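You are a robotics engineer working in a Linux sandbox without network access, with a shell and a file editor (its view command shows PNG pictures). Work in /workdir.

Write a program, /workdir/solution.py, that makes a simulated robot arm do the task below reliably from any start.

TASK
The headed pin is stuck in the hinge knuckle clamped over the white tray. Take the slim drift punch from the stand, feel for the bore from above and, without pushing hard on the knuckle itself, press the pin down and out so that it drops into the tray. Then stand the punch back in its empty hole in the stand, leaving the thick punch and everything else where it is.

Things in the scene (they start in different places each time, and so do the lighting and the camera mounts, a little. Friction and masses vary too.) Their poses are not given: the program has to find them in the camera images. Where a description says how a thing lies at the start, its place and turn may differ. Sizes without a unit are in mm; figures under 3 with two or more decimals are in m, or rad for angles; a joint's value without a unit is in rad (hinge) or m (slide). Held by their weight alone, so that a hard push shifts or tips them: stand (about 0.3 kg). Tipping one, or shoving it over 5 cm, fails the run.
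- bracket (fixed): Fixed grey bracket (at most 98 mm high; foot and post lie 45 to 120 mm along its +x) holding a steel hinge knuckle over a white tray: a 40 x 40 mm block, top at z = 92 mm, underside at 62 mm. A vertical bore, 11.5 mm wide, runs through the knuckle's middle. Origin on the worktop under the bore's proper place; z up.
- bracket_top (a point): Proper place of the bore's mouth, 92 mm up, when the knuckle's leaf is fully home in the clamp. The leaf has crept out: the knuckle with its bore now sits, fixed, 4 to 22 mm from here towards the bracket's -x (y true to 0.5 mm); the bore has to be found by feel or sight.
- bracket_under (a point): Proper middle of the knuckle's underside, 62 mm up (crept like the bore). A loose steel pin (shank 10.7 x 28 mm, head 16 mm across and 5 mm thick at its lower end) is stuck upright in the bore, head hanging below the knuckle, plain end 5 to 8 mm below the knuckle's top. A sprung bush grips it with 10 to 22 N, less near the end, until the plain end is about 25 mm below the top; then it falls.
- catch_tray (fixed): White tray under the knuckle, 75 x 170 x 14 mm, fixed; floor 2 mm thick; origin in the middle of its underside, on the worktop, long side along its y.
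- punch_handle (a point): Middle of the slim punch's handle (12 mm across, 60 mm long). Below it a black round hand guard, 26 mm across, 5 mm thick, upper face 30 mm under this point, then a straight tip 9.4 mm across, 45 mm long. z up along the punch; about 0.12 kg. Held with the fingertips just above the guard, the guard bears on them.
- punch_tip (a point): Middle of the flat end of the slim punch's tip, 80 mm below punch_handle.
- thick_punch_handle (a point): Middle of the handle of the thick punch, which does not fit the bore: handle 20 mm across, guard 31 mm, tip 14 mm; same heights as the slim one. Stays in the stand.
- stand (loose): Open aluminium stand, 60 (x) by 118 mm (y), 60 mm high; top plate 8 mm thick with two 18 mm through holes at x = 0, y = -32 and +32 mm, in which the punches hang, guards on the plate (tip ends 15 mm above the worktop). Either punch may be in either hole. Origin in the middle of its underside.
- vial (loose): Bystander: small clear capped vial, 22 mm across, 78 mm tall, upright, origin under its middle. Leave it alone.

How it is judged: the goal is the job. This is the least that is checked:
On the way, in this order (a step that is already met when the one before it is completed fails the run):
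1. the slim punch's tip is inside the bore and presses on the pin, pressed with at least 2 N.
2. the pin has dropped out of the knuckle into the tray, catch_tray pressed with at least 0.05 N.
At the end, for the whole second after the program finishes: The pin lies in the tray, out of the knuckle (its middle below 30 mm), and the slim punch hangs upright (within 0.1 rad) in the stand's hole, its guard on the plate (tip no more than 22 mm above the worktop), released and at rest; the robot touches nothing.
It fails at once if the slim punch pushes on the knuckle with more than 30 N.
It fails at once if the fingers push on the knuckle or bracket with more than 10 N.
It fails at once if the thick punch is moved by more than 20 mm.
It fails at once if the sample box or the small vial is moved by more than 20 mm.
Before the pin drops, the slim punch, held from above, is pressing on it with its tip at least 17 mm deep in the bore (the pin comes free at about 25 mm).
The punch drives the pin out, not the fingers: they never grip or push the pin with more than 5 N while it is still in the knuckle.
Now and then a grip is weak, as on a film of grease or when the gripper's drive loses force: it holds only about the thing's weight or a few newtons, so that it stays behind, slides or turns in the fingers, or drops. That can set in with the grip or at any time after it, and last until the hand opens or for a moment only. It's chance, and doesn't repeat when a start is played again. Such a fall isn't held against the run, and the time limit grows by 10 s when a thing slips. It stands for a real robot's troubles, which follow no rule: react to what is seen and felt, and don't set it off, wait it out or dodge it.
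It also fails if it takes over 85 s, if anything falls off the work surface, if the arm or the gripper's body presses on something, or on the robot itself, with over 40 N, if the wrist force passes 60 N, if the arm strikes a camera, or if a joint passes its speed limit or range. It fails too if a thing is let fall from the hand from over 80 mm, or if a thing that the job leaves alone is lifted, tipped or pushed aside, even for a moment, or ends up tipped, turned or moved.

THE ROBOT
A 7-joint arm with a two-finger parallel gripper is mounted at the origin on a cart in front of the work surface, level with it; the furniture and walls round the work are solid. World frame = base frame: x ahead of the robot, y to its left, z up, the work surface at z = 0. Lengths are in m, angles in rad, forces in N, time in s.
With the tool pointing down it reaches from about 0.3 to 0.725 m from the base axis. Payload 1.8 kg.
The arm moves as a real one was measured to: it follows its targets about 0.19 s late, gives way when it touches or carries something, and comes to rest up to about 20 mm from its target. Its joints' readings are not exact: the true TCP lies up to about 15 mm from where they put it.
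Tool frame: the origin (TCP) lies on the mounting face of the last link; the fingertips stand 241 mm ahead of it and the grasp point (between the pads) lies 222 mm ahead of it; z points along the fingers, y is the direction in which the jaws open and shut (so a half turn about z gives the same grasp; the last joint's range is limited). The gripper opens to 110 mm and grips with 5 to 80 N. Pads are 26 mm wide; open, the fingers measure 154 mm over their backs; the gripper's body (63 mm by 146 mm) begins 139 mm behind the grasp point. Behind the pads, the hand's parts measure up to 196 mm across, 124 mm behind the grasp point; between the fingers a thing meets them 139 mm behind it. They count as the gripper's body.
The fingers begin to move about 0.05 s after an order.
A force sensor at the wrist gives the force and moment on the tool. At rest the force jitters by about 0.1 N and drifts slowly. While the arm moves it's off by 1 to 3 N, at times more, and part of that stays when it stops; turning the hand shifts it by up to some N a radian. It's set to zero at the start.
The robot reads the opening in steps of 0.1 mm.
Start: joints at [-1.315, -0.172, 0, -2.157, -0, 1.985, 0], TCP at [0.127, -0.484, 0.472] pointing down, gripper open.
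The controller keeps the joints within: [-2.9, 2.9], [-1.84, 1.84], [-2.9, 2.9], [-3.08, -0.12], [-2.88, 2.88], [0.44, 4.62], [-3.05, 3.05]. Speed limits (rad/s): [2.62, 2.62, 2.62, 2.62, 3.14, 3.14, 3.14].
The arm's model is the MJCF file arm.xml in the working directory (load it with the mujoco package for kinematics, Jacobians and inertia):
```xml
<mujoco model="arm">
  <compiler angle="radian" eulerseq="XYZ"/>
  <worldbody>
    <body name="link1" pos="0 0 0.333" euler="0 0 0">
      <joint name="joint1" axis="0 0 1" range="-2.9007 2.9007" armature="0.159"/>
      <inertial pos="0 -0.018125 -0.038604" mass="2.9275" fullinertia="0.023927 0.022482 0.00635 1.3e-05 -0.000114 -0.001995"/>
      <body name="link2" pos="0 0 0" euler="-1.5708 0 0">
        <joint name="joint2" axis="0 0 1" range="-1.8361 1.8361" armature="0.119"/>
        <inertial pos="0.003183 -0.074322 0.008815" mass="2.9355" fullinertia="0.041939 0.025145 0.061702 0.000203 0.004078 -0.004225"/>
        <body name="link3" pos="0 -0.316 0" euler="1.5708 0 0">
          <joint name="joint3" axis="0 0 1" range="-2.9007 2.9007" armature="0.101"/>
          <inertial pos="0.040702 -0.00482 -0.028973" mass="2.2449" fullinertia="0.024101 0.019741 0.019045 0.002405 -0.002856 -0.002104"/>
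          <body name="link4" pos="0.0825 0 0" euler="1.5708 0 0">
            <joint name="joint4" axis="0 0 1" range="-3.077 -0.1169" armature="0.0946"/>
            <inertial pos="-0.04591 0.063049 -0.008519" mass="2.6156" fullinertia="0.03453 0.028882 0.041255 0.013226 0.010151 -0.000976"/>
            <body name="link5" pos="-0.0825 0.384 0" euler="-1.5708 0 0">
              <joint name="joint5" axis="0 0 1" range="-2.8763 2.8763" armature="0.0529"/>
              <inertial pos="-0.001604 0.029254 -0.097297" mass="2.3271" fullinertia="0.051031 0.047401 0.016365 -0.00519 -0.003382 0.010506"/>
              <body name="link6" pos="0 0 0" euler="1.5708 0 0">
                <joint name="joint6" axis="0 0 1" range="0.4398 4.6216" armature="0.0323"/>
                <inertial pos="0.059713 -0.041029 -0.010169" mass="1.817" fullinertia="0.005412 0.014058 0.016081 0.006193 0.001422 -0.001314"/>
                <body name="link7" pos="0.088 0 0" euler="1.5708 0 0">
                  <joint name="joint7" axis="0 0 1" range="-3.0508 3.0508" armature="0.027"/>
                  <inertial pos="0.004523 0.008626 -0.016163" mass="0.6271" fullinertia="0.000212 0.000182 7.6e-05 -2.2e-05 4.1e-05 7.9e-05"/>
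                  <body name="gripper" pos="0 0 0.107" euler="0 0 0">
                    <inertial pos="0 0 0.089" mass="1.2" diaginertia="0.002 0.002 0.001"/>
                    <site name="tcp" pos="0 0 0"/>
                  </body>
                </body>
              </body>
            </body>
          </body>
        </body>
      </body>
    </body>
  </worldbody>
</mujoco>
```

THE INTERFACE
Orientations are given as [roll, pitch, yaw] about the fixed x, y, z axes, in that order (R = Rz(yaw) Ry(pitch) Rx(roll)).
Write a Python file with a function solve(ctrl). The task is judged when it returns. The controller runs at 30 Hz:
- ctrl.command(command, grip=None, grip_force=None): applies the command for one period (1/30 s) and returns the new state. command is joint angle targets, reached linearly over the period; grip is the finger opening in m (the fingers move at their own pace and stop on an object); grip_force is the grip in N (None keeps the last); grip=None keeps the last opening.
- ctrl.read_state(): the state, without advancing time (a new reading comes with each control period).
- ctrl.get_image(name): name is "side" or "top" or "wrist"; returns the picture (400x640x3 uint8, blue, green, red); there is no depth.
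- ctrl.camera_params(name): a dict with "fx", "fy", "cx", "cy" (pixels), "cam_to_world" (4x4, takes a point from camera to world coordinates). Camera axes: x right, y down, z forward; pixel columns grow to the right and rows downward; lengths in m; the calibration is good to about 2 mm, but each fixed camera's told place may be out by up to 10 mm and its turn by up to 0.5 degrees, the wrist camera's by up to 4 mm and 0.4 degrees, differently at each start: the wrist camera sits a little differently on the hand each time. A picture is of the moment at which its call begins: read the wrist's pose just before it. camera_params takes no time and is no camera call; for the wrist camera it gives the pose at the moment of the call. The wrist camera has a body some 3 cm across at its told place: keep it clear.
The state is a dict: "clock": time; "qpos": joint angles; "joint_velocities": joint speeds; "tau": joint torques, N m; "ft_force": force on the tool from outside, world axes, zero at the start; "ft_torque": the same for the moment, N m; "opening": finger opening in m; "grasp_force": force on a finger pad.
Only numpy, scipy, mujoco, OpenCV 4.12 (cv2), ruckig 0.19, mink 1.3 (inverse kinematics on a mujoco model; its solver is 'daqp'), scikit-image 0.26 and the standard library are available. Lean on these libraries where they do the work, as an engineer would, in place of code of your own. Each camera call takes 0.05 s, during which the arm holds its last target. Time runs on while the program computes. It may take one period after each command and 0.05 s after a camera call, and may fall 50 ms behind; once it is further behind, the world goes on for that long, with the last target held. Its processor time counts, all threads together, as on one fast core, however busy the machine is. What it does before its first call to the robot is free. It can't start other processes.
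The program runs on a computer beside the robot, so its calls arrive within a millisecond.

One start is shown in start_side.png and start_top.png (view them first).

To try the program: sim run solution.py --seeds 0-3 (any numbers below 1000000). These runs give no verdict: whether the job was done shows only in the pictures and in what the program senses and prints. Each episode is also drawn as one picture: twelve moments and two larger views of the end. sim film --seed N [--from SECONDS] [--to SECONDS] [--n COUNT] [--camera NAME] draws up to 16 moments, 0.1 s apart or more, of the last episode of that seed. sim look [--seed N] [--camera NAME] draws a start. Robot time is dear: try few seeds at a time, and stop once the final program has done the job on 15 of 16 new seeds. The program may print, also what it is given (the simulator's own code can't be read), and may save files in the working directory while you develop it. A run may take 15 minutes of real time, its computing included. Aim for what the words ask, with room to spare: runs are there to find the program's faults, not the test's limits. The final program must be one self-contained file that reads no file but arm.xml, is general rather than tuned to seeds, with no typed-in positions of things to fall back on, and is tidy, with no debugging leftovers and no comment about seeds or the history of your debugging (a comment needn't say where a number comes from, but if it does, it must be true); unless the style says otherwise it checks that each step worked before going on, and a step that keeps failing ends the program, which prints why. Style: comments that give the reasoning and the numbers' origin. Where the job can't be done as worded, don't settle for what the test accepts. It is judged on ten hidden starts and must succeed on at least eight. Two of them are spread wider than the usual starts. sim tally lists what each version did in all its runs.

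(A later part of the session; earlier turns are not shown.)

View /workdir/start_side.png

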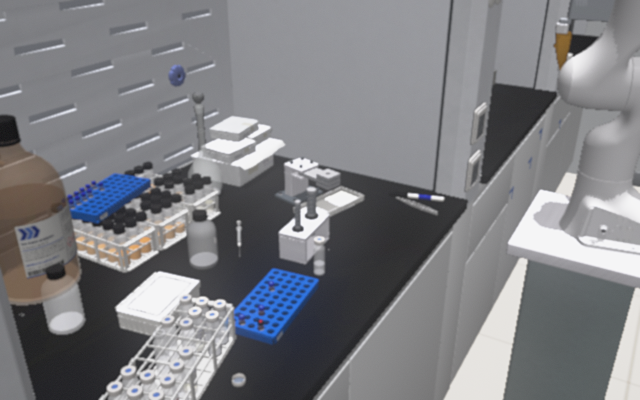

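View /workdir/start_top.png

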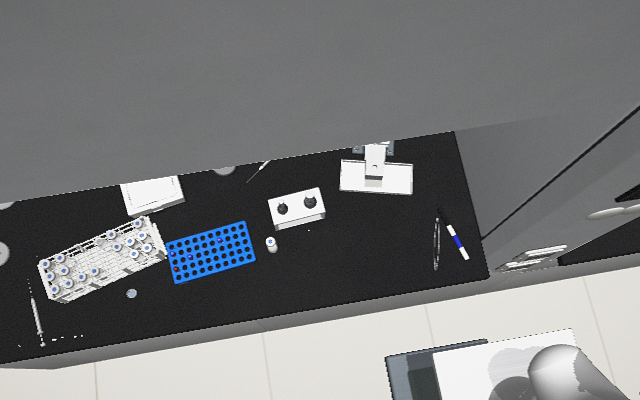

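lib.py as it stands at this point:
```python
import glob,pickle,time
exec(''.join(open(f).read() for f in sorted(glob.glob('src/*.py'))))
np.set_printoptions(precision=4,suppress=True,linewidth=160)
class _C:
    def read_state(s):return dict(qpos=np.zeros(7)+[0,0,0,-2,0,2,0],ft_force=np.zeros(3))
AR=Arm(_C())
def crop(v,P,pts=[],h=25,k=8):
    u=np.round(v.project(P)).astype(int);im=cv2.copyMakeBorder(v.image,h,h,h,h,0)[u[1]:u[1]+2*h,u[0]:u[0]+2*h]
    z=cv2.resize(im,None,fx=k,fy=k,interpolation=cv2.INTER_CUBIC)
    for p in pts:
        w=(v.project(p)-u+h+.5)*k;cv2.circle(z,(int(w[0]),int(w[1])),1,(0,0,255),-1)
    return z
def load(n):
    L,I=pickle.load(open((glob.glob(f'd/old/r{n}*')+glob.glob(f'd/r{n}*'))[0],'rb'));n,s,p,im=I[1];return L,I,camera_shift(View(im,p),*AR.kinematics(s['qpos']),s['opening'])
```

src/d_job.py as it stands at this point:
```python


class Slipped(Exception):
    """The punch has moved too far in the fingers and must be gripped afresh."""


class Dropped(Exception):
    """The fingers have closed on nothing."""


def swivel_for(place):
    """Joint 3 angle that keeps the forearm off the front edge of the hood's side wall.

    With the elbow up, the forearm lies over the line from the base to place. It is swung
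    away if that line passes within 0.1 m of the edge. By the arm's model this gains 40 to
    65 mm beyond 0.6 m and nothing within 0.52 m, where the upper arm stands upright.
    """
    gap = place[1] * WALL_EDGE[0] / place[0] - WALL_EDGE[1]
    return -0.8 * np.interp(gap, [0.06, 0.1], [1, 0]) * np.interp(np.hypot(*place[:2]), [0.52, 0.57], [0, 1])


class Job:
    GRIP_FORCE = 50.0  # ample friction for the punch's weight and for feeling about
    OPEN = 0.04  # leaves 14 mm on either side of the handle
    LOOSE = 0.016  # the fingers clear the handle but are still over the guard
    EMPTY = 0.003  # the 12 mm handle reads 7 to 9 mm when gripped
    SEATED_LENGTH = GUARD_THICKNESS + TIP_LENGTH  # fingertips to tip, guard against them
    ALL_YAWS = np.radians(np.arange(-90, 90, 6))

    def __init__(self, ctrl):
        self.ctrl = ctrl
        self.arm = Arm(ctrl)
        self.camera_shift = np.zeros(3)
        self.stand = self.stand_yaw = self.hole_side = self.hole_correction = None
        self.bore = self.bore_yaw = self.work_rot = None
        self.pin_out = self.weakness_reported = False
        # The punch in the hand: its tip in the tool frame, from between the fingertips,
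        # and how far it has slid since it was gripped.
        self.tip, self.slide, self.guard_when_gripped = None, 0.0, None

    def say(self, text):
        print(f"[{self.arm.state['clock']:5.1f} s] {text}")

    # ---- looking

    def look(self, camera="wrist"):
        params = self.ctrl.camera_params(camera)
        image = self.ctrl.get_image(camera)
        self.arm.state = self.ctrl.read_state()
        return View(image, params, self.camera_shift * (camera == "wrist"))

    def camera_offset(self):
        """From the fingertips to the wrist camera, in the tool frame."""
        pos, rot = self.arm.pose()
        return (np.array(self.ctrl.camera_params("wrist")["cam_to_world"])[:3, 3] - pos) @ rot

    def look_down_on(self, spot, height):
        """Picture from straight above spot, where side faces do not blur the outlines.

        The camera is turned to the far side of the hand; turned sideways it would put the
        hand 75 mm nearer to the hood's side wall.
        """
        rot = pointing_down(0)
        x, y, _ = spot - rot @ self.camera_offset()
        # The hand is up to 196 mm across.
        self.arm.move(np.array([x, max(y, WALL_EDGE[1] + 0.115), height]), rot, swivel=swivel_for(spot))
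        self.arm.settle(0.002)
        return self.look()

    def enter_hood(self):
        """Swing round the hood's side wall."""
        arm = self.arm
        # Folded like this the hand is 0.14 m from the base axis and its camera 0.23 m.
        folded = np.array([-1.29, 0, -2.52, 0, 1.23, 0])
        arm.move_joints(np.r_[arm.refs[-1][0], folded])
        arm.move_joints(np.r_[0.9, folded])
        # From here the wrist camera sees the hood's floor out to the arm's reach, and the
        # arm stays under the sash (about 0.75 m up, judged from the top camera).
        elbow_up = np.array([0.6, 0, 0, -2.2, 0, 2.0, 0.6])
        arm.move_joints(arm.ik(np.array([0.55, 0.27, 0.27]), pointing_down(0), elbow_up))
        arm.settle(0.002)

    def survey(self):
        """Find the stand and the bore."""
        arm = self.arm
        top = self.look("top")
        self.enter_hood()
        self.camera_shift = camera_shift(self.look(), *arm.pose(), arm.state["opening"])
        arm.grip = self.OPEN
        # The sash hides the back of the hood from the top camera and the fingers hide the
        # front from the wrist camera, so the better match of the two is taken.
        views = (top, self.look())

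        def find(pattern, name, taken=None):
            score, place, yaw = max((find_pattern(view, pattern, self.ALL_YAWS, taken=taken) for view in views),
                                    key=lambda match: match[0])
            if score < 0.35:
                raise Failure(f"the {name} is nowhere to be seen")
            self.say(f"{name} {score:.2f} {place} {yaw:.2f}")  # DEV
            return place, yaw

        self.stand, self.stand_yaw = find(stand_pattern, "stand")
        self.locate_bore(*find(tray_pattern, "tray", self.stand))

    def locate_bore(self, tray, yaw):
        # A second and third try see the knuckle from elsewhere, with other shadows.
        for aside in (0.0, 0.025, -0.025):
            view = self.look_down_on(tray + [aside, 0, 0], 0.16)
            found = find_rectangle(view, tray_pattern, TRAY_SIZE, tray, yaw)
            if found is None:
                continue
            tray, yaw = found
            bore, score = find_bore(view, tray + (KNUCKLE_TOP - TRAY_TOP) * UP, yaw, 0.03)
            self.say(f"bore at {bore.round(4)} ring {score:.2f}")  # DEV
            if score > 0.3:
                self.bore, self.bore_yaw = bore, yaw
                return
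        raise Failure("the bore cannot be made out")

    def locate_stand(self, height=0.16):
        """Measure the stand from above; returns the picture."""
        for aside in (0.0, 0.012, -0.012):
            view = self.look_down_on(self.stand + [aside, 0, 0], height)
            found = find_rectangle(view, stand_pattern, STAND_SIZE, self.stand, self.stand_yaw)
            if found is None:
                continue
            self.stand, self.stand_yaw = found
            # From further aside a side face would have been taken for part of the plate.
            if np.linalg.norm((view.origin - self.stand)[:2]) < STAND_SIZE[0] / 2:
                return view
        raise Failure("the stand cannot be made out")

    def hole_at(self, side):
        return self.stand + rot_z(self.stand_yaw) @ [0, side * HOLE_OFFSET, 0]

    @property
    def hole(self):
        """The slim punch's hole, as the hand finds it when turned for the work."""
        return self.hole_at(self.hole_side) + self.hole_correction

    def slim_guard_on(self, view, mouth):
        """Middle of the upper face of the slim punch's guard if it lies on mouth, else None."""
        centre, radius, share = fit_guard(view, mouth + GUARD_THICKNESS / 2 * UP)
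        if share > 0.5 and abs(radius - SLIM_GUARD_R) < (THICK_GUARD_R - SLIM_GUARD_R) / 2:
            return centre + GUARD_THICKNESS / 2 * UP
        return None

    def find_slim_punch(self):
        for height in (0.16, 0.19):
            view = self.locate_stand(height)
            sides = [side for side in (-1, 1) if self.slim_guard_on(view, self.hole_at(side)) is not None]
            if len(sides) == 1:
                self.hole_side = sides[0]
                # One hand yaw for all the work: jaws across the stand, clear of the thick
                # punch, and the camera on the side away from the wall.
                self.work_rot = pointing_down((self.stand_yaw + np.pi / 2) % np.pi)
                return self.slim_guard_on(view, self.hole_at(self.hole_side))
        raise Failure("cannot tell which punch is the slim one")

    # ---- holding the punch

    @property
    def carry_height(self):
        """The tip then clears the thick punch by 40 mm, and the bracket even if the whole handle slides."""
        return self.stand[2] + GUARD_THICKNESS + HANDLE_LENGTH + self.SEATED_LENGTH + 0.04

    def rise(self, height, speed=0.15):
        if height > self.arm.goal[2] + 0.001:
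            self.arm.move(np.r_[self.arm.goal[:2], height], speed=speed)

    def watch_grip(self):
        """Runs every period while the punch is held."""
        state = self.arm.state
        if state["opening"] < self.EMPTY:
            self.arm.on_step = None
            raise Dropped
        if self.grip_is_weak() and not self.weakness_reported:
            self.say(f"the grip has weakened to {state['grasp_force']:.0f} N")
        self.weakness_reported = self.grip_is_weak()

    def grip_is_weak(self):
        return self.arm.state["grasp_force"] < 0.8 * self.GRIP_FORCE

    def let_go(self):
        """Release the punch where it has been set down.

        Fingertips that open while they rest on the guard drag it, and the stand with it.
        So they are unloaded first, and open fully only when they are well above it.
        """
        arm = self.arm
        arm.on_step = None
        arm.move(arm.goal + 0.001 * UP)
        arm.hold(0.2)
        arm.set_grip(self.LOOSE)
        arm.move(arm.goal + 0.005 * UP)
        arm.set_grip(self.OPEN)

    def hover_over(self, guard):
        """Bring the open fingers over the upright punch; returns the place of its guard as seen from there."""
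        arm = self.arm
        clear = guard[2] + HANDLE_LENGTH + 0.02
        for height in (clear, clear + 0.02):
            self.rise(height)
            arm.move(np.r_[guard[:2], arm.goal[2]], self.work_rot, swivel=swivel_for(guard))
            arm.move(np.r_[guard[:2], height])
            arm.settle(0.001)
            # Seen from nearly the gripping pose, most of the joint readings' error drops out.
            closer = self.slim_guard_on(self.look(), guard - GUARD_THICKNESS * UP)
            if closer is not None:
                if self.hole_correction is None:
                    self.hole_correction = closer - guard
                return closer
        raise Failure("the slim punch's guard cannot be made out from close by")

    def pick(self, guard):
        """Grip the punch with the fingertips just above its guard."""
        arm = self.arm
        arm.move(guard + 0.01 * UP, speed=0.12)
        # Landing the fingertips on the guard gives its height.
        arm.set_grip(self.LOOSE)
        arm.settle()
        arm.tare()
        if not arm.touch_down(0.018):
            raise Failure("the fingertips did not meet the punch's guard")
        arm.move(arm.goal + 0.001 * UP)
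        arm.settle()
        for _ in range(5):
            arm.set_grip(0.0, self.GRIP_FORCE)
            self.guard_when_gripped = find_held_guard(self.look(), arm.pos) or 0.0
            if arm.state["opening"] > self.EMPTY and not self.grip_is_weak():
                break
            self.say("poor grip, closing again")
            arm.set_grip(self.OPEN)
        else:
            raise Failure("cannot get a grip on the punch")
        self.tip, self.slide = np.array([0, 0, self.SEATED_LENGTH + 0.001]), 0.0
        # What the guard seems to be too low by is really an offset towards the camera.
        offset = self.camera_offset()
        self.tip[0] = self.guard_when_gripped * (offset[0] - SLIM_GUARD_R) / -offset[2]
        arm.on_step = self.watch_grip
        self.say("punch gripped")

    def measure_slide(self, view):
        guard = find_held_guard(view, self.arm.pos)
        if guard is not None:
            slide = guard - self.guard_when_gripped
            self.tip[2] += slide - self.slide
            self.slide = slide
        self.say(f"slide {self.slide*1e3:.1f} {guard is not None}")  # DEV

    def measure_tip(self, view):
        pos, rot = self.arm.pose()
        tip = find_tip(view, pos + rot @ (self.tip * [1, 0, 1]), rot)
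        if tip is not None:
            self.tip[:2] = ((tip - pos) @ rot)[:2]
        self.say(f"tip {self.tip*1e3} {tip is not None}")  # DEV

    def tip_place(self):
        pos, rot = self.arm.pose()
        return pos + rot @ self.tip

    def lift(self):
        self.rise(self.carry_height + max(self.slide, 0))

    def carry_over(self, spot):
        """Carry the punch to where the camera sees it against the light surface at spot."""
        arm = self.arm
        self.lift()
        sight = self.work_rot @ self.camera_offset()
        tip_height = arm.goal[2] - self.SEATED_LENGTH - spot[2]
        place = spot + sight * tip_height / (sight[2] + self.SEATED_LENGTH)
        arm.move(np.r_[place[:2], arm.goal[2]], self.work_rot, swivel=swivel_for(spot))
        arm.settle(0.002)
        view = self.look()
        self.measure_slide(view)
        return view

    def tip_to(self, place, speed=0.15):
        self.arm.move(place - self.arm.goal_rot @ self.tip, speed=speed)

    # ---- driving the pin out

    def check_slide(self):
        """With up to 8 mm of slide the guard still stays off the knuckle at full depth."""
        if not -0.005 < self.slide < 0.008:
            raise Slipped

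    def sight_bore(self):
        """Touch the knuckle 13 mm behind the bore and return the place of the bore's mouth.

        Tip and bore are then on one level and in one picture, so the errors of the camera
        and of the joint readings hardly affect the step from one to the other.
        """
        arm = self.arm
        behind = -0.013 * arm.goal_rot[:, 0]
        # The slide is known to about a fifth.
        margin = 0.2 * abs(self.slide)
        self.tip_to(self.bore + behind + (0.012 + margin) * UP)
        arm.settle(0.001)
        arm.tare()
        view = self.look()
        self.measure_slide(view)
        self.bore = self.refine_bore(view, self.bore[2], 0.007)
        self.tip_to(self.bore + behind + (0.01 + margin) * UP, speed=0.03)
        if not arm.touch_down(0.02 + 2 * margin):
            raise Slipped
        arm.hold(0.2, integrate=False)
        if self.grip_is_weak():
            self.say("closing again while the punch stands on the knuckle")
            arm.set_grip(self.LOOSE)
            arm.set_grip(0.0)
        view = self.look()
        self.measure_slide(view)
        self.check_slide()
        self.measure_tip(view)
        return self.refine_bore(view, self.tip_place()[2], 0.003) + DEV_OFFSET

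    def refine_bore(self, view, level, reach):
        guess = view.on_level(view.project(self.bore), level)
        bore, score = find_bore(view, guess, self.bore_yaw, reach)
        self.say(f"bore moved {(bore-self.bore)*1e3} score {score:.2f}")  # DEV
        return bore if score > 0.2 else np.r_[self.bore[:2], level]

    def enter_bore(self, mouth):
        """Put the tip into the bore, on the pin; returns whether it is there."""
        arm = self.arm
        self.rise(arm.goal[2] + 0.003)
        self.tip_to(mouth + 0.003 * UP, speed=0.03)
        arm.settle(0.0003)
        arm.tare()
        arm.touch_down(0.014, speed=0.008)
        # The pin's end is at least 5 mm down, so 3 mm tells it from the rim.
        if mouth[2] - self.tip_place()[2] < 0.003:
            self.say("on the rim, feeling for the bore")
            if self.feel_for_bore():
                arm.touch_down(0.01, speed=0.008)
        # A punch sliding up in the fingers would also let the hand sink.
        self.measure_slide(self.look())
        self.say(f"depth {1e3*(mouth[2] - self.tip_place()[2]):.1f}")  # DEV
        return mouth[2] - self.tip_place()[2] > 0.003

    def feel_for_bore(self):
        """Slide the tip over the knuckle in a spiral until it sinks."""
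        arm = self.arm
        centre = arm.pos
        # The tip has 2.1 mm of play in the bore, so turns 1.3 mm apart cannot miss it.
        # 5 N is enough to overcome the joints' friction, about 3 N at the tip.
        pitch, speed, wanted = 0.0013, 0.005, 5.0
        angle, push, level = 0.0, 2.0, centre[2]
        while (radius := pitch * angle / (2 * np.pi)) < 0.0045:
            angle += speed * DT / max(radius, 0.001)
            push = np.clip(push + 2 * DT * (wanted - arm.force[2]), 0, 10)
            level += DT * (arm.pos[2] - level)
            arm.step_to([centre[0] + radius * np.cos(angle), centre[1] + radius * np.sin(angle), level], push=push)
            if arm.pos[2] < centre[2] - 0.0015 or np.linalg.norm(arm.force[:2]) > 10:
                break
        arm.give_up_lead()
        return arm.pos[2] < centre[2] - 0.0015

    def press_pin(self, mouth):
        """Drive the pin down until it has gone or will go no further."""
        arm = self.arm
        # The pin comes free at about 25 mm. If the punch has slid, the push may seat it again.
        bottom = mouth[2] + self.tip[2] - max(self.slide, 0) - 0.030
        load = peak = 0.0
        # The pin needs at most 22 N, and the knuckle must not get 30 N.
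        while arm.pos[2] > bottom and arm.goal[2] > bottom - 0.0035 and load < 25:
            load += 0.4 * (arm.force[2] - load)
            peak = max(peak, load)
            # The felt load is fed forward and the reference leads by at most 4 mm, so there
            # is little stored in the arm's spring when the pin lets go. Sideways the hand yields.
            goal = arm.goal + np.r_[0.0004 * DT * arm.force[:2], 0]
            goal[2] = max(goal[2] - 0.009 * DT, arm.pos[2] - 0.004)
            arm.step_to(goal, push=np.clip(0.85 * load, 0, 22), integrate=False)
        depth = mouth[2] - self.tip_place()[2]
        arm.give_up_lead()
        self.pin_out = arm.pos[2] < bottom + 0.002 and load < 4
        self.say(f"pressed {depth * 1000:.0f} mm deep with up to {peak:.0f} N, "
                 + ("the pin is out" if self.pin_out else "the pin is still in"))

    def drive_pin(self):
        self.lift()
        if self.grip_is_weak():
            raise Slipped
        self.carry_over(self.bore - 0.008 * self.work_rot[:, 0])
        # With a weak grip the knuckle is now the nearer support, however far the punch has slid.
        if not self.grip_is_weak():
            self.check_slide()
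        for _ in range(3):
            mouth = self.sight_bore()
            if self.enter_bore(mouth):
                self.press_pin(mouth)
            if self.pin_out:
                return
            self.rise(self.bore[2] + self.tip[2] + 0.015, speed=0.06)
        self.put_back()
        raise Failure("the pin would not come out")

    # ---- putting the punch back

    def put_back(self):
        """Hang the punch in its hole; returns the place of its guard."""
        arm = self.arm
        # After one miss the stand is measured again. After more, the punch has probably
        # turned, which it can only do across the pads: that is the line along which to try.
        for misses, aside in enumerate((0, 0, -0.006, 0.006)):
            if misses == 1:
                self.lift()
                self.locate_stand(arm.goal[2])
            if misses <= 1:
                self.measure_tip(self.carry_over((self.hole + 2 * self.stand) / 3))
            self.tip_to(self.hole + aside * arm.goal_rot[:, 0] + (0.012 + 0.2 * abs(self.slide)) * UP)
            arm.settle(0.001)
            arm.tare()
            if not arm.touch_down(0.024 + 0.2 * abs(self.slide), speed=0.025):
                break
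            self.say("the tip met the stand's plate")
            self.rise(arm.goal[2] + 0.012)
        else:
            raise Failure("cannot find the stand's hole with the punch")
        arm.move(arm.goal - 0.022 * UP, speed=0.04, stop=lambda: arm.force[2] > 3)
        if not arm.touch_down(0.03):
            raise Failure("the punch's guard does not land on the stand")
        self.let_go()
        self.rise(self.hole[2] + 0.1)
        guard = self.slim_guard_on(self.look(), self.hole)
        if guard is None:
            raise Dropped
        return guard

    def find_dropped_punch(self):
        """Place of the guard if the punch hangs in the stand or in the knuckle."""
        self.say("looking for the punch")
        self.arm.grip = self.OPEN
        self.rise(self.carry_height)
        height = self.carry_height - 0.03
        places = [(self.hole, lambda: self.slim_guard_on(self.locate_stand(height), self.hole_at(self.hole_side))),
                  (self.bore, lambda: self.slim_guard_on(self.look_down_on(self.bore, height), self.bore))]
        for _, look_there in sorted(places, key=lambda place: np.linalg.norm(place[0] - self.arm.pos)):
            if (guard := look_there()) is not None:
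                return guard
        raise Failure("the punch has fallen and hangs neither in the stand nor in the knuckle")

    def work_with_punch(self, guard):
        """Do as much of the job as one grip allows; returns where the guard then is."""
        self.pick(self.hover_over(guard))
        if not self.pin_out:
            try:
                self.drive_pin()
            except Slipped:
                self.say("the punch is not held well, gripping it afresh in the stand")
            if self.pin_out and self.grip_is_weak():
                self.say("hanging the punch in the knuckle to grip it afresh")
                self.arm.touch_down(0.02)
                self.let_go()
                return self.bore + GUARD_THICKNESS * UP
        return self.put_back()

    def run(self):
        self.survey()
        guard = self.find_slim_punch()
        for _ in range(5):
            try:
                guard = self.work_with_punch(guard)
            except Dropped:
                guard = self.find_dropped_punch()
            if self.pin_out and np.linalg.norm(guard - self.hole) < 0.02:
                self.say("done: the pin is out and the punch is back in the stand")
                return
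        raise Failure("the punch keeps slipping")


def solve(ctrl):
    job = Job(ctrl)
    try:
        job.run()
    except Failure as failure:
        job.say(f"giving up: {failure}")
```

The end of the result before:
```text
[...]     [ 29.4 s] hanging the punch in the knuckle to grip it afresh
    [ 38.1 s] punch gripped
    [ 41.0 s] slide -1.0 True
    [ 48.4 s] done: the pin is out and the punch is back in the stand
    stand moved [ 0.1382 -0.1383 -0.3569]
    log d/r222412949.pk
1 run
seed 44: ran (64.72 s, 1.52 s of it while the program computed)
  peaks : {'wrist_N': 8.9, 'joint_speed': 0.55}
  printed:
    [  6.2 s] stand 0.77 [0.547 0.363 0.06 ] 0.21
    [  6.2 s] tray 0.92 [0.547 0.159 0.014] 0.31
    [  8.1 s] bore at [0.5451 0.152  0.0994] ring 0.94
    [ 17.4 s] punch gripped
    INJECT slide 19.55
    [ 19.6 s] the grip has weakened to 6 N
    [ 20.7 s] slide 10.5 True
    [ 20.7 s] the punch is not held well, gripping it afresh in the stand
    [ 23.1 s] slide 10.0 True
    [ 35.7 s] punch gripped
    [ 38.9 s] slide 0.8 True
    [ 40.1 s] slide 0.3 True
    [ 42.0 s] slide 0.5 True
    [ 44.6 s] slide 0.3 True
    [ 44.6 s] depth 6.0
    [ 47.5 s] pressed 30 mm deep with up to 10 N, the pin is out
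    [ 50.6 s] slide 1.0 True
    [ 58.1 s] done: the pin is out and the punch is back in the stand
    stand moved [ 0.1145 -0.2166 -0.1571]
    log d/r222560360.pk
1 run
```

```bash
cd /workdir; sed -i 's/            arm.set_grip(0.0)$/            arm.set_grip(0.0, self.GRIP_FORCE)/' src/d_job.py
cat > head.txt <<'E'
"""Press a stuck pin out of a hinge knuckle with the slim drift punch, and put the punch back.

1. Find the stand and the tray roughly, then measure them and the bore with the wrist camera.
2. Grip the slim punch (the one with the smaller guard), fingertips just above the guard.
3. Touch the knuckle beside the bore, sight the step from tip to bore, and go in. If the
   tip lands on the rim, feel for the bore in a spiral.
4. Press until the tip has passed the depth at which the pin comes free and meets nothing.
5. Hang the punch in its hole and check by sight that it is there.

The grip is watched throughout. A punch that is held weakly, has slid, or has stayed behind
in the stand or the knuckle is gripped afresh. One that has fallen over is not picked up.
"""
E
cat > build.sh <<'E'
cat head.txt src/*.py | grep -v '# DEV$' | sed 's/ + DEV_OFFSET//' > solution.py
E
bash build.sh; cat solution.py; awk 'length>115' solution.py; python - <<'E'
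from lib import *
cv2.imwrite('m.png',np.hstack([load(n)[1][-1][3][0:220,160:480] for n in (222295304,222412949,222560360)]))
E
```

View /workdir/m.png

```text
"""Press a stuck pin out of a hinge knuckle with the slim drift punch, and put the punch back.

1. Find the stand and the tray roughly, then measure them and the bore with the wrist camera.
2. Grip the slim punch (the one with the smaller guard), fingertips just above the guard.
3. Touch the knuckle beside the bore, sight the step from tip to bore, and go in. If the
   tip lands on the rim, feel for the bore in a spiral.
4. Press until the tip has passed the depth at which the pin comes free and meets nothing.
5. Hang the punch in its hole and check by sight that it is there.

The grip is watched throughout. A punch that is held weakly, has slid, or has stayed behind
in the stand or the knuckle is gripped afresh. One that has fallen over is not picked up.
"""
from collections import deque

import cv2
import mink
import mujoco
import numpy as np
import ruckig
from scipy import ndimage
from scipy.optimize import least_squares
from scipy.spatial.transform import Rotation

cv2.setNumThreads(1)

DT = 1 / 30
UP = np.array([0.0, 0.0, 1.0])

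# Dimensions from the task description, in m.
FINGER_LENGTH, PAD_WIDTH = 0.241, 0.026
STAND_SIZE, STAND_TOP, HOLE_OFFSET = (0.060, 0.118), 0.060, 0.032
GUARD_THICKNESS, SLIM_GUARD_R, THICK_GUARD_R = 0.005, 0.013, 0.0155
HANDLE_R, HANDLE_LENGTH, TIP_R, TIP_LENGTH = 0.006, 0.060, 0.0047, 0.045
TRAY_SIZE, TRAY_TOP = (0.075, 0.170), 0.014
KNUCKLE_WIDTH, KNUCKLE_TOP, BORE_R = 0.040, 0.092, 0.00575
# Front edge (x, y) of the fume hood's right side wall, read off the top camera's picture.
WALL_EDGE = (0.28, 0.0)


class Failure(Exception):
    """A step did not work; the message says why."""


def rot_z(yaw):
    return Rotation.from_euler("z", yaw).as_matrix()


def pointing_down(yaw):
    """Tool orientation with the fingers down and the camera's side towards yaw."""
    return Rotation.from_euler("xyz", [np.pi, 0, yaw]).as_matrix()


def profile(start, goal, speed, accel):
    """Jerk-limited straight path, one point per control period."""
    n = len(start)
    inp = ruckig.InputParameter(n)
    inp.current_position, inp.target_position = start, goal
    inp.max_velocity, inp.max_acceleration, inp.max_jerk = [speed] * n, [accel] * n, [6 * accel] * n
    inp.synchronization = ruckig.Synchronization.Phase
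    path = ruckig.Trajectory(n)
    ruckig.Ruckig(n).calculate(inp, path)
    times = np.arange(DT, path.duration + DT, DT)
    return [np.array(path.at_time(min(t, path.duration))[0]) for t in times]


class Arm:
    """Accurate motion on top of the arm's soft controller.

    Positions are those of the point between the fingertips.
    """

    # Fitted to logged joint torques: the arm's controller is a joint spring plus a
    # Cartesian spring that acts two periods late, the joints have dry friction, and
    # about 3.4 N of the hand's weight is uncompensated.
    JOINT_K, TOOL_K = np.diag([40.0, 30, 50, 25, 35, 25, 10]), np.diag([400.0] * 3 + [15] * 3)
    JOINT_D, TOOL_D = np.diag([4.0, 6, 5, 5, 3, 2, 1]), np.diag([37.0] * 3 + [2] * 3)
    FRICTION = np.array([0.82, 1.1, 0.65, 0.86, 0.6, 0.6, 0.36])
    EXTRA_WEIGHT = 3.4

    def __init__(self, ctrl):
        self.ctrl = ctrl
        self.model = mujoco.MjModel.from_xml_path("arm.xml")
        self.data = mujoco.MjData(self.model)
        self.config = mink.Configuration(self.model)
        self.tool_task = mink.FrameTask("tcp", "site", position_cost=1.0, orientation_cost=0.5)
        # The spare degree of freedom keeps joint 3 at the angle "swivel" (0 is elbow up).
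        self.elbow_task = mink.PostureTask(self.model, cost=[0, 0, 0.05, 0, 0, 0, 0])
        self.swivel = 0.0
        self.limits = [mink.ConfigurationLimit(self.model)]
        self.state = ctrl.read_state()
        self.refs = deque([self.state["qpos"]] * 5, maxlen=5)
        self.goal, self.goal_rot = self.kinematics(self.refs[-1])
        self.integral = np.zeros(7)
        self.forces = deque([self.state["ft_force"]], maxlen=8)
        self.force_zero = np.zeros(3)
        self.grip = self.grip_force = None
        self.on_step = None

    def kinematics(self, q):
        self.data.qpos[:] = q
        mujoco.mj_kinematics(self.model, self.data)
        rot = self.data.site_xmat[0].reshape(3, 3).copy()
        return self.data.site_xpos[0] + FINGER_LENGTH * rot[:, 2], rot

    def pose(self):
        return self.kinematics(self.state["qpos"])

    @property
    def pos(self):
        return self.pose()[0]

    @property
    def force(self):
        return self.state["ft_force"] - self.force_zero

    def tare(self):
        """Zero the force reading, whose offset changes with every move."""
        self.force_zero = np.mean(self.forces, axis=0)

    def ik(self, pos, rot, seed=None):
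        self.config.update(self.refs[-1] if seed is None else seed)
        self.elbow_task.set_target(np.full(7, self.swivel))
        tcp = pos - FINGER_LENGTH * rot[:, 2]
        self.tool_task.set_target(
            mink.SE3.from_rotation_and_translation(mink.SO3.from_matrix(rot), tcp))
        for _ in range(40):
            dq = mink.solve_ik(self.config, [self.tool_task, self.elbow_task], 1.0, "daqp",
                               1e-6, limits=self.limits)
            size = np.abs(dq).max()
            self.config.integrate_inplace(dq, 0.3 / max(size, 0.3))
            if size < 1e-4:
                break
        if np.linalg.norm(self.kinematics(self.config.q)[0] - pos) > 0.003:
            raise Failure(f"{np.round(pos, 3)} is out of reach")
        return self.config.q.copy()

    def step(self, q, push=0.0, integrate=True):
        """Track the joint reference q for one period.

        The torque that is needed is turned into an offset of the target through the
        known spring. push is a downward force to exert at the fingertips. The integrator
        is to be frozen when something blocks the way, or it would wind up against it.
        Gains were tuned on a model built from the fit above.
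        """
        refs = self.refs
        refs.append(q)
        speed = (refs[4] - refs[2]) / (2 * DT)
        accel = (refs[4] - 2 * refs[3] + refs[2]) / DT ** 2
        _, rot = self.kinematics(q)
        mujoco.mj_comPos(self.model, self.data)
        mujoco.mj_makeM(self.model, self.data)
        jac, torque = np.zeros((6, 7)), np.zeros(7)
        mujoco.mj_jacSite(self.model, self.data, jac[:3], jac[3:], 0)
        mujoco.mj_mulM(self.model, self.data, torque, np.clip(accel, -4, 4))
        stiffness = self.JOINT_K + jac.T @ self.TOOL_K @ jac

        # The arm is compared with the reference of four periods ago, its total lag.
        error = refs[0] - self.state["qpos"]
        ahead = error + 0.055 * ((refs[1] - refs[0]) / DT - self.state["joint_velocities"])
        if integrate:
            self.integral += DT * (2.2 * stiffness @ np.clip(error, -0.01, 0.01)
                                   + 0.6 * self.FRICTION * np.tanh(error / 3e-4))
        torque -= push * jac.T @ np.r_[UP, np.cross(FINGER_LENGTH * rot[:, 2], UP)]
        torque += (self.JOINT_D + jac.T @ self.TOOL_D @ jac) @ speed
        torque += 0.85 * self.FRICTION * np.tanh(speed / 0.004 + ahead / 3e-4)
        torque += self.EXTRA_WEIGHT * jac[2] + self.integral
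        target = refs[3] + 0.8 * np.clip(ahead, -0.05, 0.05) + np.linalg.solve(stiffness, torque)
        self.state = self.ctrl.command(target, self.grip, self.grip_force)
        self.forces.append(self.state["ft_force"])
        if self.on_step:
            self.on_step()

    def step_to(self, pos, rot=None, push=0.0, integrate=True):
        self.goal = np.array(pos)
        if rot is not None:
            self.goal_rot = rot
        self.step(self.ik(self.goal, self.goal_rot), push, integrate)

    def hold(self, seconds, integrate=True):
        for _ in range(round(seconds / DT)):
            self.step(self.refs[-1], integrate=integrate)

    def settle(self, tolerance=0.0005, timeout=1.2):
        """Wait until the arm is at rest at its goal."""
        self.hold(0.25)
        for _ in range(round(timeout / DT)):
            if (np.linalg.norm(self.pos - self.goal) < tolerance
                    and np.abs(self.state["joint_velocities"]).max() < 0.006):
                break
            self.hold(DT)

    def give_up_lead(self):
        """Put the reference where the arm is, so that it stops pushing."""
        self.goal = self.pos
        self.refs.extend([self.ik(self.goal, self.goal_rot)] * 5)

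    def move_joints(self, q):
        # 1.4 rad/s is about half the speed limit.
        for point in profile(self.refs[-1], q, 1.4, 2.5):
            self.step(point)
        self.goal, self.goal_rot = self.kinematics(q)

    def move(self, pos, rot=None, speed=0.25, swivel=None, stop=None):
        """Go in a straight line; returns True if stop() ended the move early."""
        start_rot = self.goal_rot
        turn = np.zeros(3) if rot is None else Rotation.from_matrix(rot @ start_rot.T).as_rotvec()
        lever = 0.2  # m per rad: 0.25 m/s then means 1.25 rad/s
        start = np.r_[self.goal, 0, 0, 0, lever * self.swivel]
        end = np.r_[pos, lever * turn, lever * (self.swivel if swivel is None else swivel)]
        for point in profile(start, end, speed, 0.5):
            self.swivel = point[6] / lever
            self.step_to(point[:3], Rotation.from_rotvec(point[3:6] / lever).as_matrix() @ start_rot)
            if stop and stop():
                self.give_up_lead()
                return True
        return False

    def touch_down(self, distance, speed=0.012):
        """Go straight down; returns True on meeting something within distance.

        At this speed the force reading wanders by less than 1 N, so 2 N is a contact.
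        """
        return self.move(self.goal - distance * UP, speed=speed, stop=lambda: self.force[2] > 2.0)

    def set_grip(self, opening, force=None):
        """Open or close the fingers and wait until they have stopped."""
        self.grip, self.grip_force = opening, force
        self.hold(0.15, integrate=False)
        for _ in range(60):
            before = self.state["opening"]
            self.hold(2 * DT, integrate=False)
            if abs(self.state["opening"] - before) < 1.5e-4:
                break


class View:
    """One picture with the pose of its camera."""

    def __init__(self, image, params, shift=0.0):
        self.image = image
        self.grey = cv2.cvtColor(image, cv2.COLOR_BGR2GRAY).astype(np.float32)
        self.focal = np.array([params["fx"], params["fy"]])
        self.centre = np.array([params["cx"], params["cy"]])
        pose = np.array(params["cam_to_world"])
        self.rot = pose[:3, :3]
        self.origin = pose[:3, 3] + self.rot @ (shift * np.ones(3))

    def project(self, points):
        local = (points - self.origin) @ self.rot
        return local[..., :2] / local[..., 2:] * self.focal + self.centre

    def ray(self, pixel):
        return self.rot @ np.r_[(pixel - self.centre) / self.focal, 1]

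    def on_level(self, pixel, z):
        ray = self.ray(pixel)
        return self.origin + ray * (z - self.origin[2]) / ray[2]

    def sample(self, points, image=None):
        """Brightness at a two-dimensional array of world points."""
        pixels = self.project(points).astype(np.float32)
        return cv2.remap(self.grey if image is None else image, pixels, None, cv2.INTER_LINEAR)

    def whiteness(self):
        """From -1 on black and on coloured things to +1 on white, in equal steps of ratio."""
        return np.log(np.clip(self.image.min(axis=2), 45, 180).astype(np.float32) / 90) / np.float32(np.log(2))

    def black_level(self, point):
        """Brightness of the darkest thing within 12 mm of point; glare can lift it a lot."""
        steps = np.arange(-0.012, 0.012, 0.0005)
        return np.percentile(self.sample(point + grid(steps, steps, 0)), 3)


def grid(xs, ys, z):
    x, y = np.meshgrid(xs, ys, indexing="ij")
    return np.stack([x, y, np.full_like(x, z)], axis=-1)


def find_pattern(view, pattern, yaws, near=None, taken=None):
    """Best match (score up to 1, place, yaw) of a pattern of light and dark regions.

    pattern(x, y) gives the light regions and the dark ones, each as (mask, height); the
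    place is given at the first one's height. The score is their contrast, half of it that
    of the worst pair, so that clutter which fits only some regions loses. The search covers
    the hood's floor within the arm's reach, or only the surroundings of near; taken is a
    place already known to hold something else.
    """
    pitch, half = 0.003, 38
    low, high = (np.add(WALL_EDGE, 0.03), (0.75, 0.6)) if near is None else (near - 0.055, near + 0.055)
    xs, ys = (np.arange(low[i] - half * pitch, high[i] + half * pitch, pitch) for i in (0, 1))
    steps = np.arange(-half, half + 1) * pitch
    window = grid(steps, steps, 0)
    whiteness = view.whiteness()
    heights = [z for regions in pattern(window[..., 0], window[..., 1]) for _, z in regions]
    plans = {z: view.sample(grid(xs, ys, z), whiteness) for z in set(heights)}
    # A little over the arm's 0.725 m, as the cameras' places are not exact.
    places = grid(xs[half:-half], ys[half:-half], heights[0])
    barred = np.linalg.norm(places[..., :2], axis=-1) > 0.77
    if taken is not None:
        barred |= np.linalg.norm((places - taken)[..., :2], axis=-1) < 0.06
    best = (-np.inf, None, None)
    for yaw in yaws:
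        local = window @ rot_z(yaw)
        light, dark = (np.array([cv2.matchTemplate(plans[z], np.float32(mask / mask.sum()), cv2.TM_CCORR)
                                 for mask, z in regions])
                       for regions in pattern(local[..., 0], local[..., 1]))
        score = (light.mean(axis=0) - dark.mean(axis=0) + light.min(axis=0) - dark.max(axis=0)) / 4 - barred
        i, j = np.unravel_index(score.argmax(), score.shape)
        if score[i, j] > best[0]:
            best = (score[i, j], places[i, j], yaw)
    return best


def in_box(x, y, size, margin=0.0):
    return (np.abs(x) < size[0] / 2 + margin) & (np.abs(y) < size[1] / 2 + margin)


def stand_pattern(x, y):
    """A light plate with two black guards on it, on the dark worktop."""
    from_hole = np.hypot(x, np.abs(y) - HOLE_OFFSET)
    plate = in_box(x, y, STAND_SIZE) & (from_hole > THICK_GUARD_R + 0.002)
    guards = (from_hole > HANDLE_R) & (from_hole < SLIM_GUARD_R - 0.001)
    around = in_box(x, y, STAND_SIZE, 0.022) & ~in_box(x, y, STAND_SIZE, 0.002)
    return ([(plate & half, STAND_TOP) for half in (y > 0, y < 0)],
            [(guards & half, STAND_TOP + GUARD_THICKNESS) for half in (y > 0, y < 0)] + [(around, STAND_TOP)])


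def tray_pattern(x, y):
    """A white oblong with dark worktop round it, and the bracket's arm reaching over one side."""
    tray = in_box(x, y, TRAY_SIZE)
    around = in_box(x, y, TRAY_SIZE, 0.014) & ~in_box(x, y, TRAY_SIZE, 0.002)
    ends = np.abs(y) > TRAY_SIZE[1] / 2
    light = [tray & (y > 0.04), tray & (y < -0.04)]
    dark = [around & ends & (y > 0), around & ends & (y < 0), around & ~ends & (x < 0),
< truncated lines 335-642 >
...rk."""
        return self.hole_at(self.hole_side) + self.hole_correction

    def slim_guard_on(self, view, mouth):
        """Middle of the upper face of the slim punch's guard if it lies on mouth, else None."""
        centre, radius, share = fit_guard(view, mouth + GUARD_THICKNESS / 2 * UP)
        if share > 0.5 and abs(radius - SLIM_GUARD_R) < (THICK_GUARD_R - SLIM_GUARD_R) / 2:
            return centre + GUARD_THICKNESS / 2 * UP
        return None

    def find_slim_punch(self):
        for height in (0.16, 0.19):
            view = self.locate_stand(height)
            sides = [side for side in (-1, 1) if self.slim_guard_on(view, self.hole_at(side)) is not None]
            if len(sides) == 1:
                self.hole_side = sides[0]
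                # One hand yaw for all the work: jaws across the stand, clear of the thick
                # punch, and the camera on the side away from the wall.
                self.work_rot = pointing_down((self.stand_yaw + np.pi / 2) % np.pi)
                return self.slim_guard_on(view, self.hole_at(self.hole_side))
        raise Failure("cannot tell which punch is the slim one")

    # ---- holding the punch

    @property
    def carry_height(self):
        """The tip then clears the thick punch by 40 mm, and the bracket even if the whole handle slides."""
        return self.stand[2] + GUARD_THICKNESS + HANDLE_LENGTH + self.SEATED_LENGTH + 0.04

    def rise(self, height, speed=0.15):
        if height > self.arm.goal[2] + 0.001:
            self.arm.move(np.r_[self.arm.goal[:2], height], speed=speed)

    def watch_grip(self):
        """Runs every period while the punch is held."""
        state = self.arm.state
        if state["opening"] < self.EMPTY:
            self.arm.on_step = None
            raise Dropped
        if self.grip_is_weak() and not self.weakness_reported:
            self.say(f"the grip has weakened to {state['grasp_force']:.0f} N")
        self.weakness_reported = self.grip_is_weak()

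    def grip_is_weak(self):
        return self.arm.state["grasp_force"] < 0.8 * self.GRIP_FORCE

    def let_go(self):
        """Release the punch where it has been set down.

        Fingertips that open while they rest on the guard drag it, and the stand with it.
        So they are unloaded first, and open fully only when they are well above it.
        """
        arm = self.arm
        arm.on_step = None
        arm.move(arm.goal + 0.001 * UP)
        arm.hold(0.2)
        arm.set_grip(self.LOOSE)
        arm.move(arm.goal + 0.005 * UP)
        arm.set_grip(self.OPEN)

    def hover_over(self, guard):
        """Bring the open fingers over the upright punch; returns the place of its guard as seen from there."""
        arm = self.arm
        clear = guard[2] + HANDLE_LENGTH + 0.02
        for height in (clear, clear + 0.02):
            self.rise(height)
            arm.move(np.r_[guard[:2], arm.goal[2]], self.work_rot, swivel=swivel_for(guard))
            arm.move(np.r_[guard[:2], height])
            arm.settle(0.001)
            # Seen from nearly the gripping pose, most of the joint readings' error drops out.
            closer = self.slim_guard_on(self.look(), guard - GUARD_THICKNESS * UP)
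            if closer is not None:
                if self.hole_correction is None:
                    self.hole_correction = closer - guard
                return closer
        raise Failure("the slim punch's guard cannot be made out from close by")

    def pick(self, guard):
        """Grip the punch with the fingertips just above its guard."""
        arm = self.arm
        arm.move(guard + 0.01 * UP, speed=0.12)
        # Landing the fingertips on the guard gives its height.
        arm.set_grip(self.LOOSE)
        arm.settle()
        arm.tare()
        if not arm.touch_down(0.018):
            raise Failure("the fingertips did not meet the punch's guard")
        arm.move(arm.goal + 0.001 * UP)
        arm.settle()
        for _ in range(5):
            arm.set_grip(0.0, self.GRIP_FORCE)
            self.guard_when_gripped = find_held_guard(self.look(), arm.pos) or 0.0
            if arm.state["opening"] > self.EMPTY and not self.grip_is_weak():
                break
            self.say("poor grip, closing again")
            arm.set_grip(self.OPEN)
        else:
            raise Failure("cannot get a grip on the punch")
        self.tip, self.slide = np.array([0, 0, self.SEATED_LENGTH + 0.001]), 0.0
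        # What the guard seems to be too low by is really an offset towards the camera.
        offset = self.camera_offset()
        self.tip[0] = self.guard_when_gripped * (offset[0] - SLIM_GUARD_R) / -offset[2]
        arm.on_step = self.watch_grip
        self.say("punch gripped")

    def measure_slide(self, view):
        guard = find_held_guard(view, self.arm.pos)
        if guard is not None:
            slide = guard - self.guard_when_gripped
            self.tip[2] += slide - self.slide
            self.slide = slide

    def measure_tip(self, view):
        pos, rot = self.arm.pose()
        tip = find_tip(view, pos + rot @ (self.tip * [1, 0, 1]), rot)
        if tip is not None:
            self.tip[:2] = ((tip - pos) @ rot)[:2]

    def tip_place(self):
        pos, rot = self.arm.pose()
        return pos + rot @ self.tip

    def lift(self):
        self.rise(self.carry_height + max(self.slide, 0))

    def carry_over(self, spot):
        """Carry the punch to where the camera sees it against the light surface at spot."""
        arm = self.arm
        self.lift()
        sight = self.work_rot @ self.camera_offset()
        tip_height = arm.goal[2] - self.SEATED_LENGTH - spot[2]
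        place = spot + sight * tip_height / (sight[2] + self.SEATED_LENGTH)
        arm.move(np.r_[place[:2], arm.goal[2]], self.work_rot, swivel=swivel_for(spot))
        arm.settle(0.002)
        view = self.look()
        self.measure_slide(view)
        return view

    def tip_to(self, place, speed=0.15):
        self.arm.move(place - self.arm.goal_rot @ self.tip, speed=speed)

    # ---- driving the pin out

    def check_slide(self):
        """With up to 8 mm of slide the guard still stays off the knuckle at full depth."""
        if not -0.005 < self.slide < 0.008:
            raise Slipped

    def sight_bore(self):
        """Touch the knuckle 13 mm behind the bore and return the place of the bore's mouth.

        Tip and bore are then on one level and in one picture, so the errors of the camera
        and of the joint readings hardly affect the step from one to the other.
        """
        arm = self.arm
        behind = -0.013 * arm.goal_rot[:, 0]
        # The slide is known to about a fifth.
        margin = 0.2 * abs(self.slide)
        self.tip_to(self.bore + behind + (0.012 + margin) * UP)
        arm.settle(0.001)
        arm.tare()
        view = self.look()
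        self.measure_slide(view)
        self.bore = self.refine_bore(view, self.bore[2], 0.007)
        self.tip_to(self.bore + behind + (0.01 + margin) * UP, speed=0.03)
        if not arm.touch_down(0.02 + 2 * margin):
            raise Slipped
        arm.hold(0.2, integrate=False)
        if self.grip_is_weak():
            self.say("closing again while the punch stands on the knuckle")
            arm.set_grip(self.LOOSE)
            arm.set_grip(0.0, self.GRIP_FORCE)
        view = self.look()
        self.measure_slide(view)
        self.check_slide()
        self.measure_tip(view)
        return self.refine_bore(view, self.tip_place()[2], 0.003)

    def refine_bore(self, view, level, reach):
        guess = view.on_level(view.project(self.bore), level)
        bore, score = find_bore(view, guess, self.bore_yaw, reach)
        return bore if score > 0.2 else np.r_[self.bore[:2], level]

    def enter_bore(self, mouth):
        """Put the tip into the bore, on the pin; returns whether it is there."""
        arm = self.arm
        self.rise(arm.goal[2] + 0.003)
        self.tip_to(mouth + 0.003 * UP, speed=0.03)
        arm.settle(0.0003)
        arm.tare()
        arm.touch_down(0.014, speed=0.008)
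        # The pin's end is at least 5 mm down, so 3 mm tells it from the rim.
        if mouth[2] - self.tip_place()[2] < 0.003:
            self.say("on the rim, feeling for the bore")
            if self.feel_for_bore():
                arm.touch_down(0.01, speed=0.008)
        # A punch sliding up in the fingers would also let the hand sink.
        self.measure_slide(self.look())
        return mouth[2] - self.tip_place()[2] > 0.003

    def feel_for_bore(self):
        """Slide the tip over the knuckle in a spiral until it sinks."""
        arm = self.arm
        centre = arm.pos
        # The tip has 2.1 mm of play in the bore, so turns 1.3 mm apart cannot miss it.
        # 5 N is enough to overcome the joints' friction, about 3 N at the tip.
        pitch, speed, wanted = 0.0013, 0.005, 5.0
        angle, push, level = 0.0, 2.0, centre[2]
        while (radius := pitch * angle / (2 * np.pi)) < 0.0045:
            angle += speed * DT / max(radius, 0.001)
            push = np.clip(push + 2 * DT * (wanted - arm.force[2]), 0, 10)
            level += DT * (arm.pos[2] - level)
            arm.step_to([centre[0] + radius * np.cos(angle), centre[1] + radius * np.sin(angle), level], push=push)
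            if arm.pos[2] < centre[2] - 0.0015 or np.linalg.norm(arm.force[:2]) > 10:
                break
        arm.give_up_lead()
        return arm.pos[2] < centre[2] - 0.0015

    def press_pin(self, mouth):
        """Drive the pin down until it has gone or will go no further."""
        arm = self.arm
        # The pin comes free at about 25 mm. If the punch has slid, the push may seat it again.
        bottom = mouth[2] + self.tip[2] - max(self.slide, 0) - 0.030
        load = peak = 0.0
        # The pin needs at most 22 N, and the knuckle must not get 30 N.
        while arm.pos[2] > bottom and arm.goal[2] > bottom - 0.0035 and load < 25:
            load += 0.4 * (arm.force[2] - load)
            peak = max(peak, load)
            # The felt load is fed forward and the reference leads by at most 4 mm, so there
            # is little stored in the arm's spring when the pin lets go. Sideways the hand yields.
            goal = arm.goal + np.r_[0.0004 * DT * arm.force[:2], 0]
            goal[2] = max(goal[2] - 0.009 * DT, arm.pos[2] - 0.004)
            arm.step_to(goal, push=np.clip(0.85 * load, 0, 22), integrate=False)
        depth = mouth[2] - self.tip_place()[2]
        arm.give_up_lead()
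        self.pin_out = arm.pos[2] < bottom + 0.002 and load < 4
        self.say(f"pressed {depth * 1000:.0f} mm deep with up to {peak:.0f} N, "
                 + ("the pin is out" if self.pin_out else "the pin is still in"))

    def drive_pin(self):
        self.lift()
        if self.grip_is_weak():
            raise Slipped
        self.carry_over(self.bore - 0.008 * self.work_rot[:, 0])
        # With a weak grip the knuckle is now the nearer support, however far the punch has slid.
        if not self.grip_is_weak():
            self.check_slide()
        for _ in range(3):
            mouth = self.sight_bore()
            if self.enter_bore(mouth):
                self.press_pin(mouth)
            if self.pin_out:
                return
            self.rise(self.bore[2] + self.tip[2] + 0.015, speed=0.06)
        self.put_back()
        raise Failure("the pin would not come out")

    # ---- putting the punch back

    def put_back(self):
        """Hang the punch in its hole; returns the place of its guard."""
        arm = self.arm
        # After one miss the stand is measured again. After more, the punch has probably
        # turned, which it can only do across the pads: that is the line along which to try.
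        for misses, aside in enumerate((0, 0, -0.006, 0.006)):
            if misses == 1:
                self.lift()
                self.locate_stand(arm.goal[2])
            if misses <= 1:
                self.measure_tip(self.carry_over((self.hole + 2 * self.stand) / 3))
            self.tip_to(self.hole + aside * arm.goal_rot[:, 0] + (0.012 + 0.2 * abs(self.slide)) * UP)
            arm.settle(0.001)
            arm.tare()
            if not arm.touch_down(0.024 + 0.2 * abs(self.slide), speed=0.025):
                break
            self.say("the tip met the stand's plate")
            self.rise(arm.goal[2] + 0.012)
        else:
            raise Failure("cannot find the stand's hole with the punch")
        arm.move(arm.goal - 0.022 * UP, speed=0.04, stop=lambda: arm.force[2] > 3)
        if not arm.touch_down(0.03):
            raise Failure("the punch's guard does not land on the stand")
        self.let_go()
        self.rise(self.hole[2] + 0.1)
        guard = self.slim_guard_on(self.look(), self.hole)
        if guard is None:
            raise Dropped
        return guard

    def find_dropped_punch(self):
        """Place of the guard if the punch hangs in the stand or in the knuckle."""
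        self.say("looking for the punch")
        self.arm.grip = self.OPEN
        self.rise(self.carry_height)
        height = self.carry_height - 0.03
        places = [(self.hole, lambda: self.slim_guard_on(self.locate_stand(height), self.hole_at(self.hole_side))),
                  (self.bore, lambda: self.slim_guard_on(self.look_down_on(self.bore, height), self.bore))]
        for _, look_there in sorted(places, key=lambda place: np.linalg.norm(place[0] - self.arm.pos)):
            if (guard := look_there()) is not None:
                return guard
        raise Failure("the punch has fallen and hangs neither in the stand nor in the knuckle")

    def work_with_punch(self, guard):
        """Do as much of the job as one grip allows; returns where the guard then is."""
        self.pick(self.hover_over(guard))
        if not self.pin_out:
            try:
                self.drive_pin()
            except Slipped:
                self.say("the punch is not held well, gripping it afresh in the stand")
            if self.pin_out and self.grip_is_weak():
                self.say("hanging the punch in the knuckle to grip it afresh")
                self.arm.touch_down(0.02)
                self.let_go()
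                return self.bore + GUARD_THICKNESS * UP
        return self.put_back()

    def run(self):
        self.survey()
        guard = self.find_slim_punch()
        for _ in range(5):
            try:
                guard = self.work_with_punch(guard)
            except Dropped:
                guard = self.find_dropped_punch()
            if self.pin_out and np.linalg.norm(guard - self.hole) < 0.02:
                self.say("done: the pin is out and the punch is back in the stand")
                return
        raise Failure("the punch keeps slipping")


def solve(ctrl):
    job = Job(ctrl)
    try:
        job.run()
    except Failure as failure:
        job.say(f"giving up: {failure}")
```

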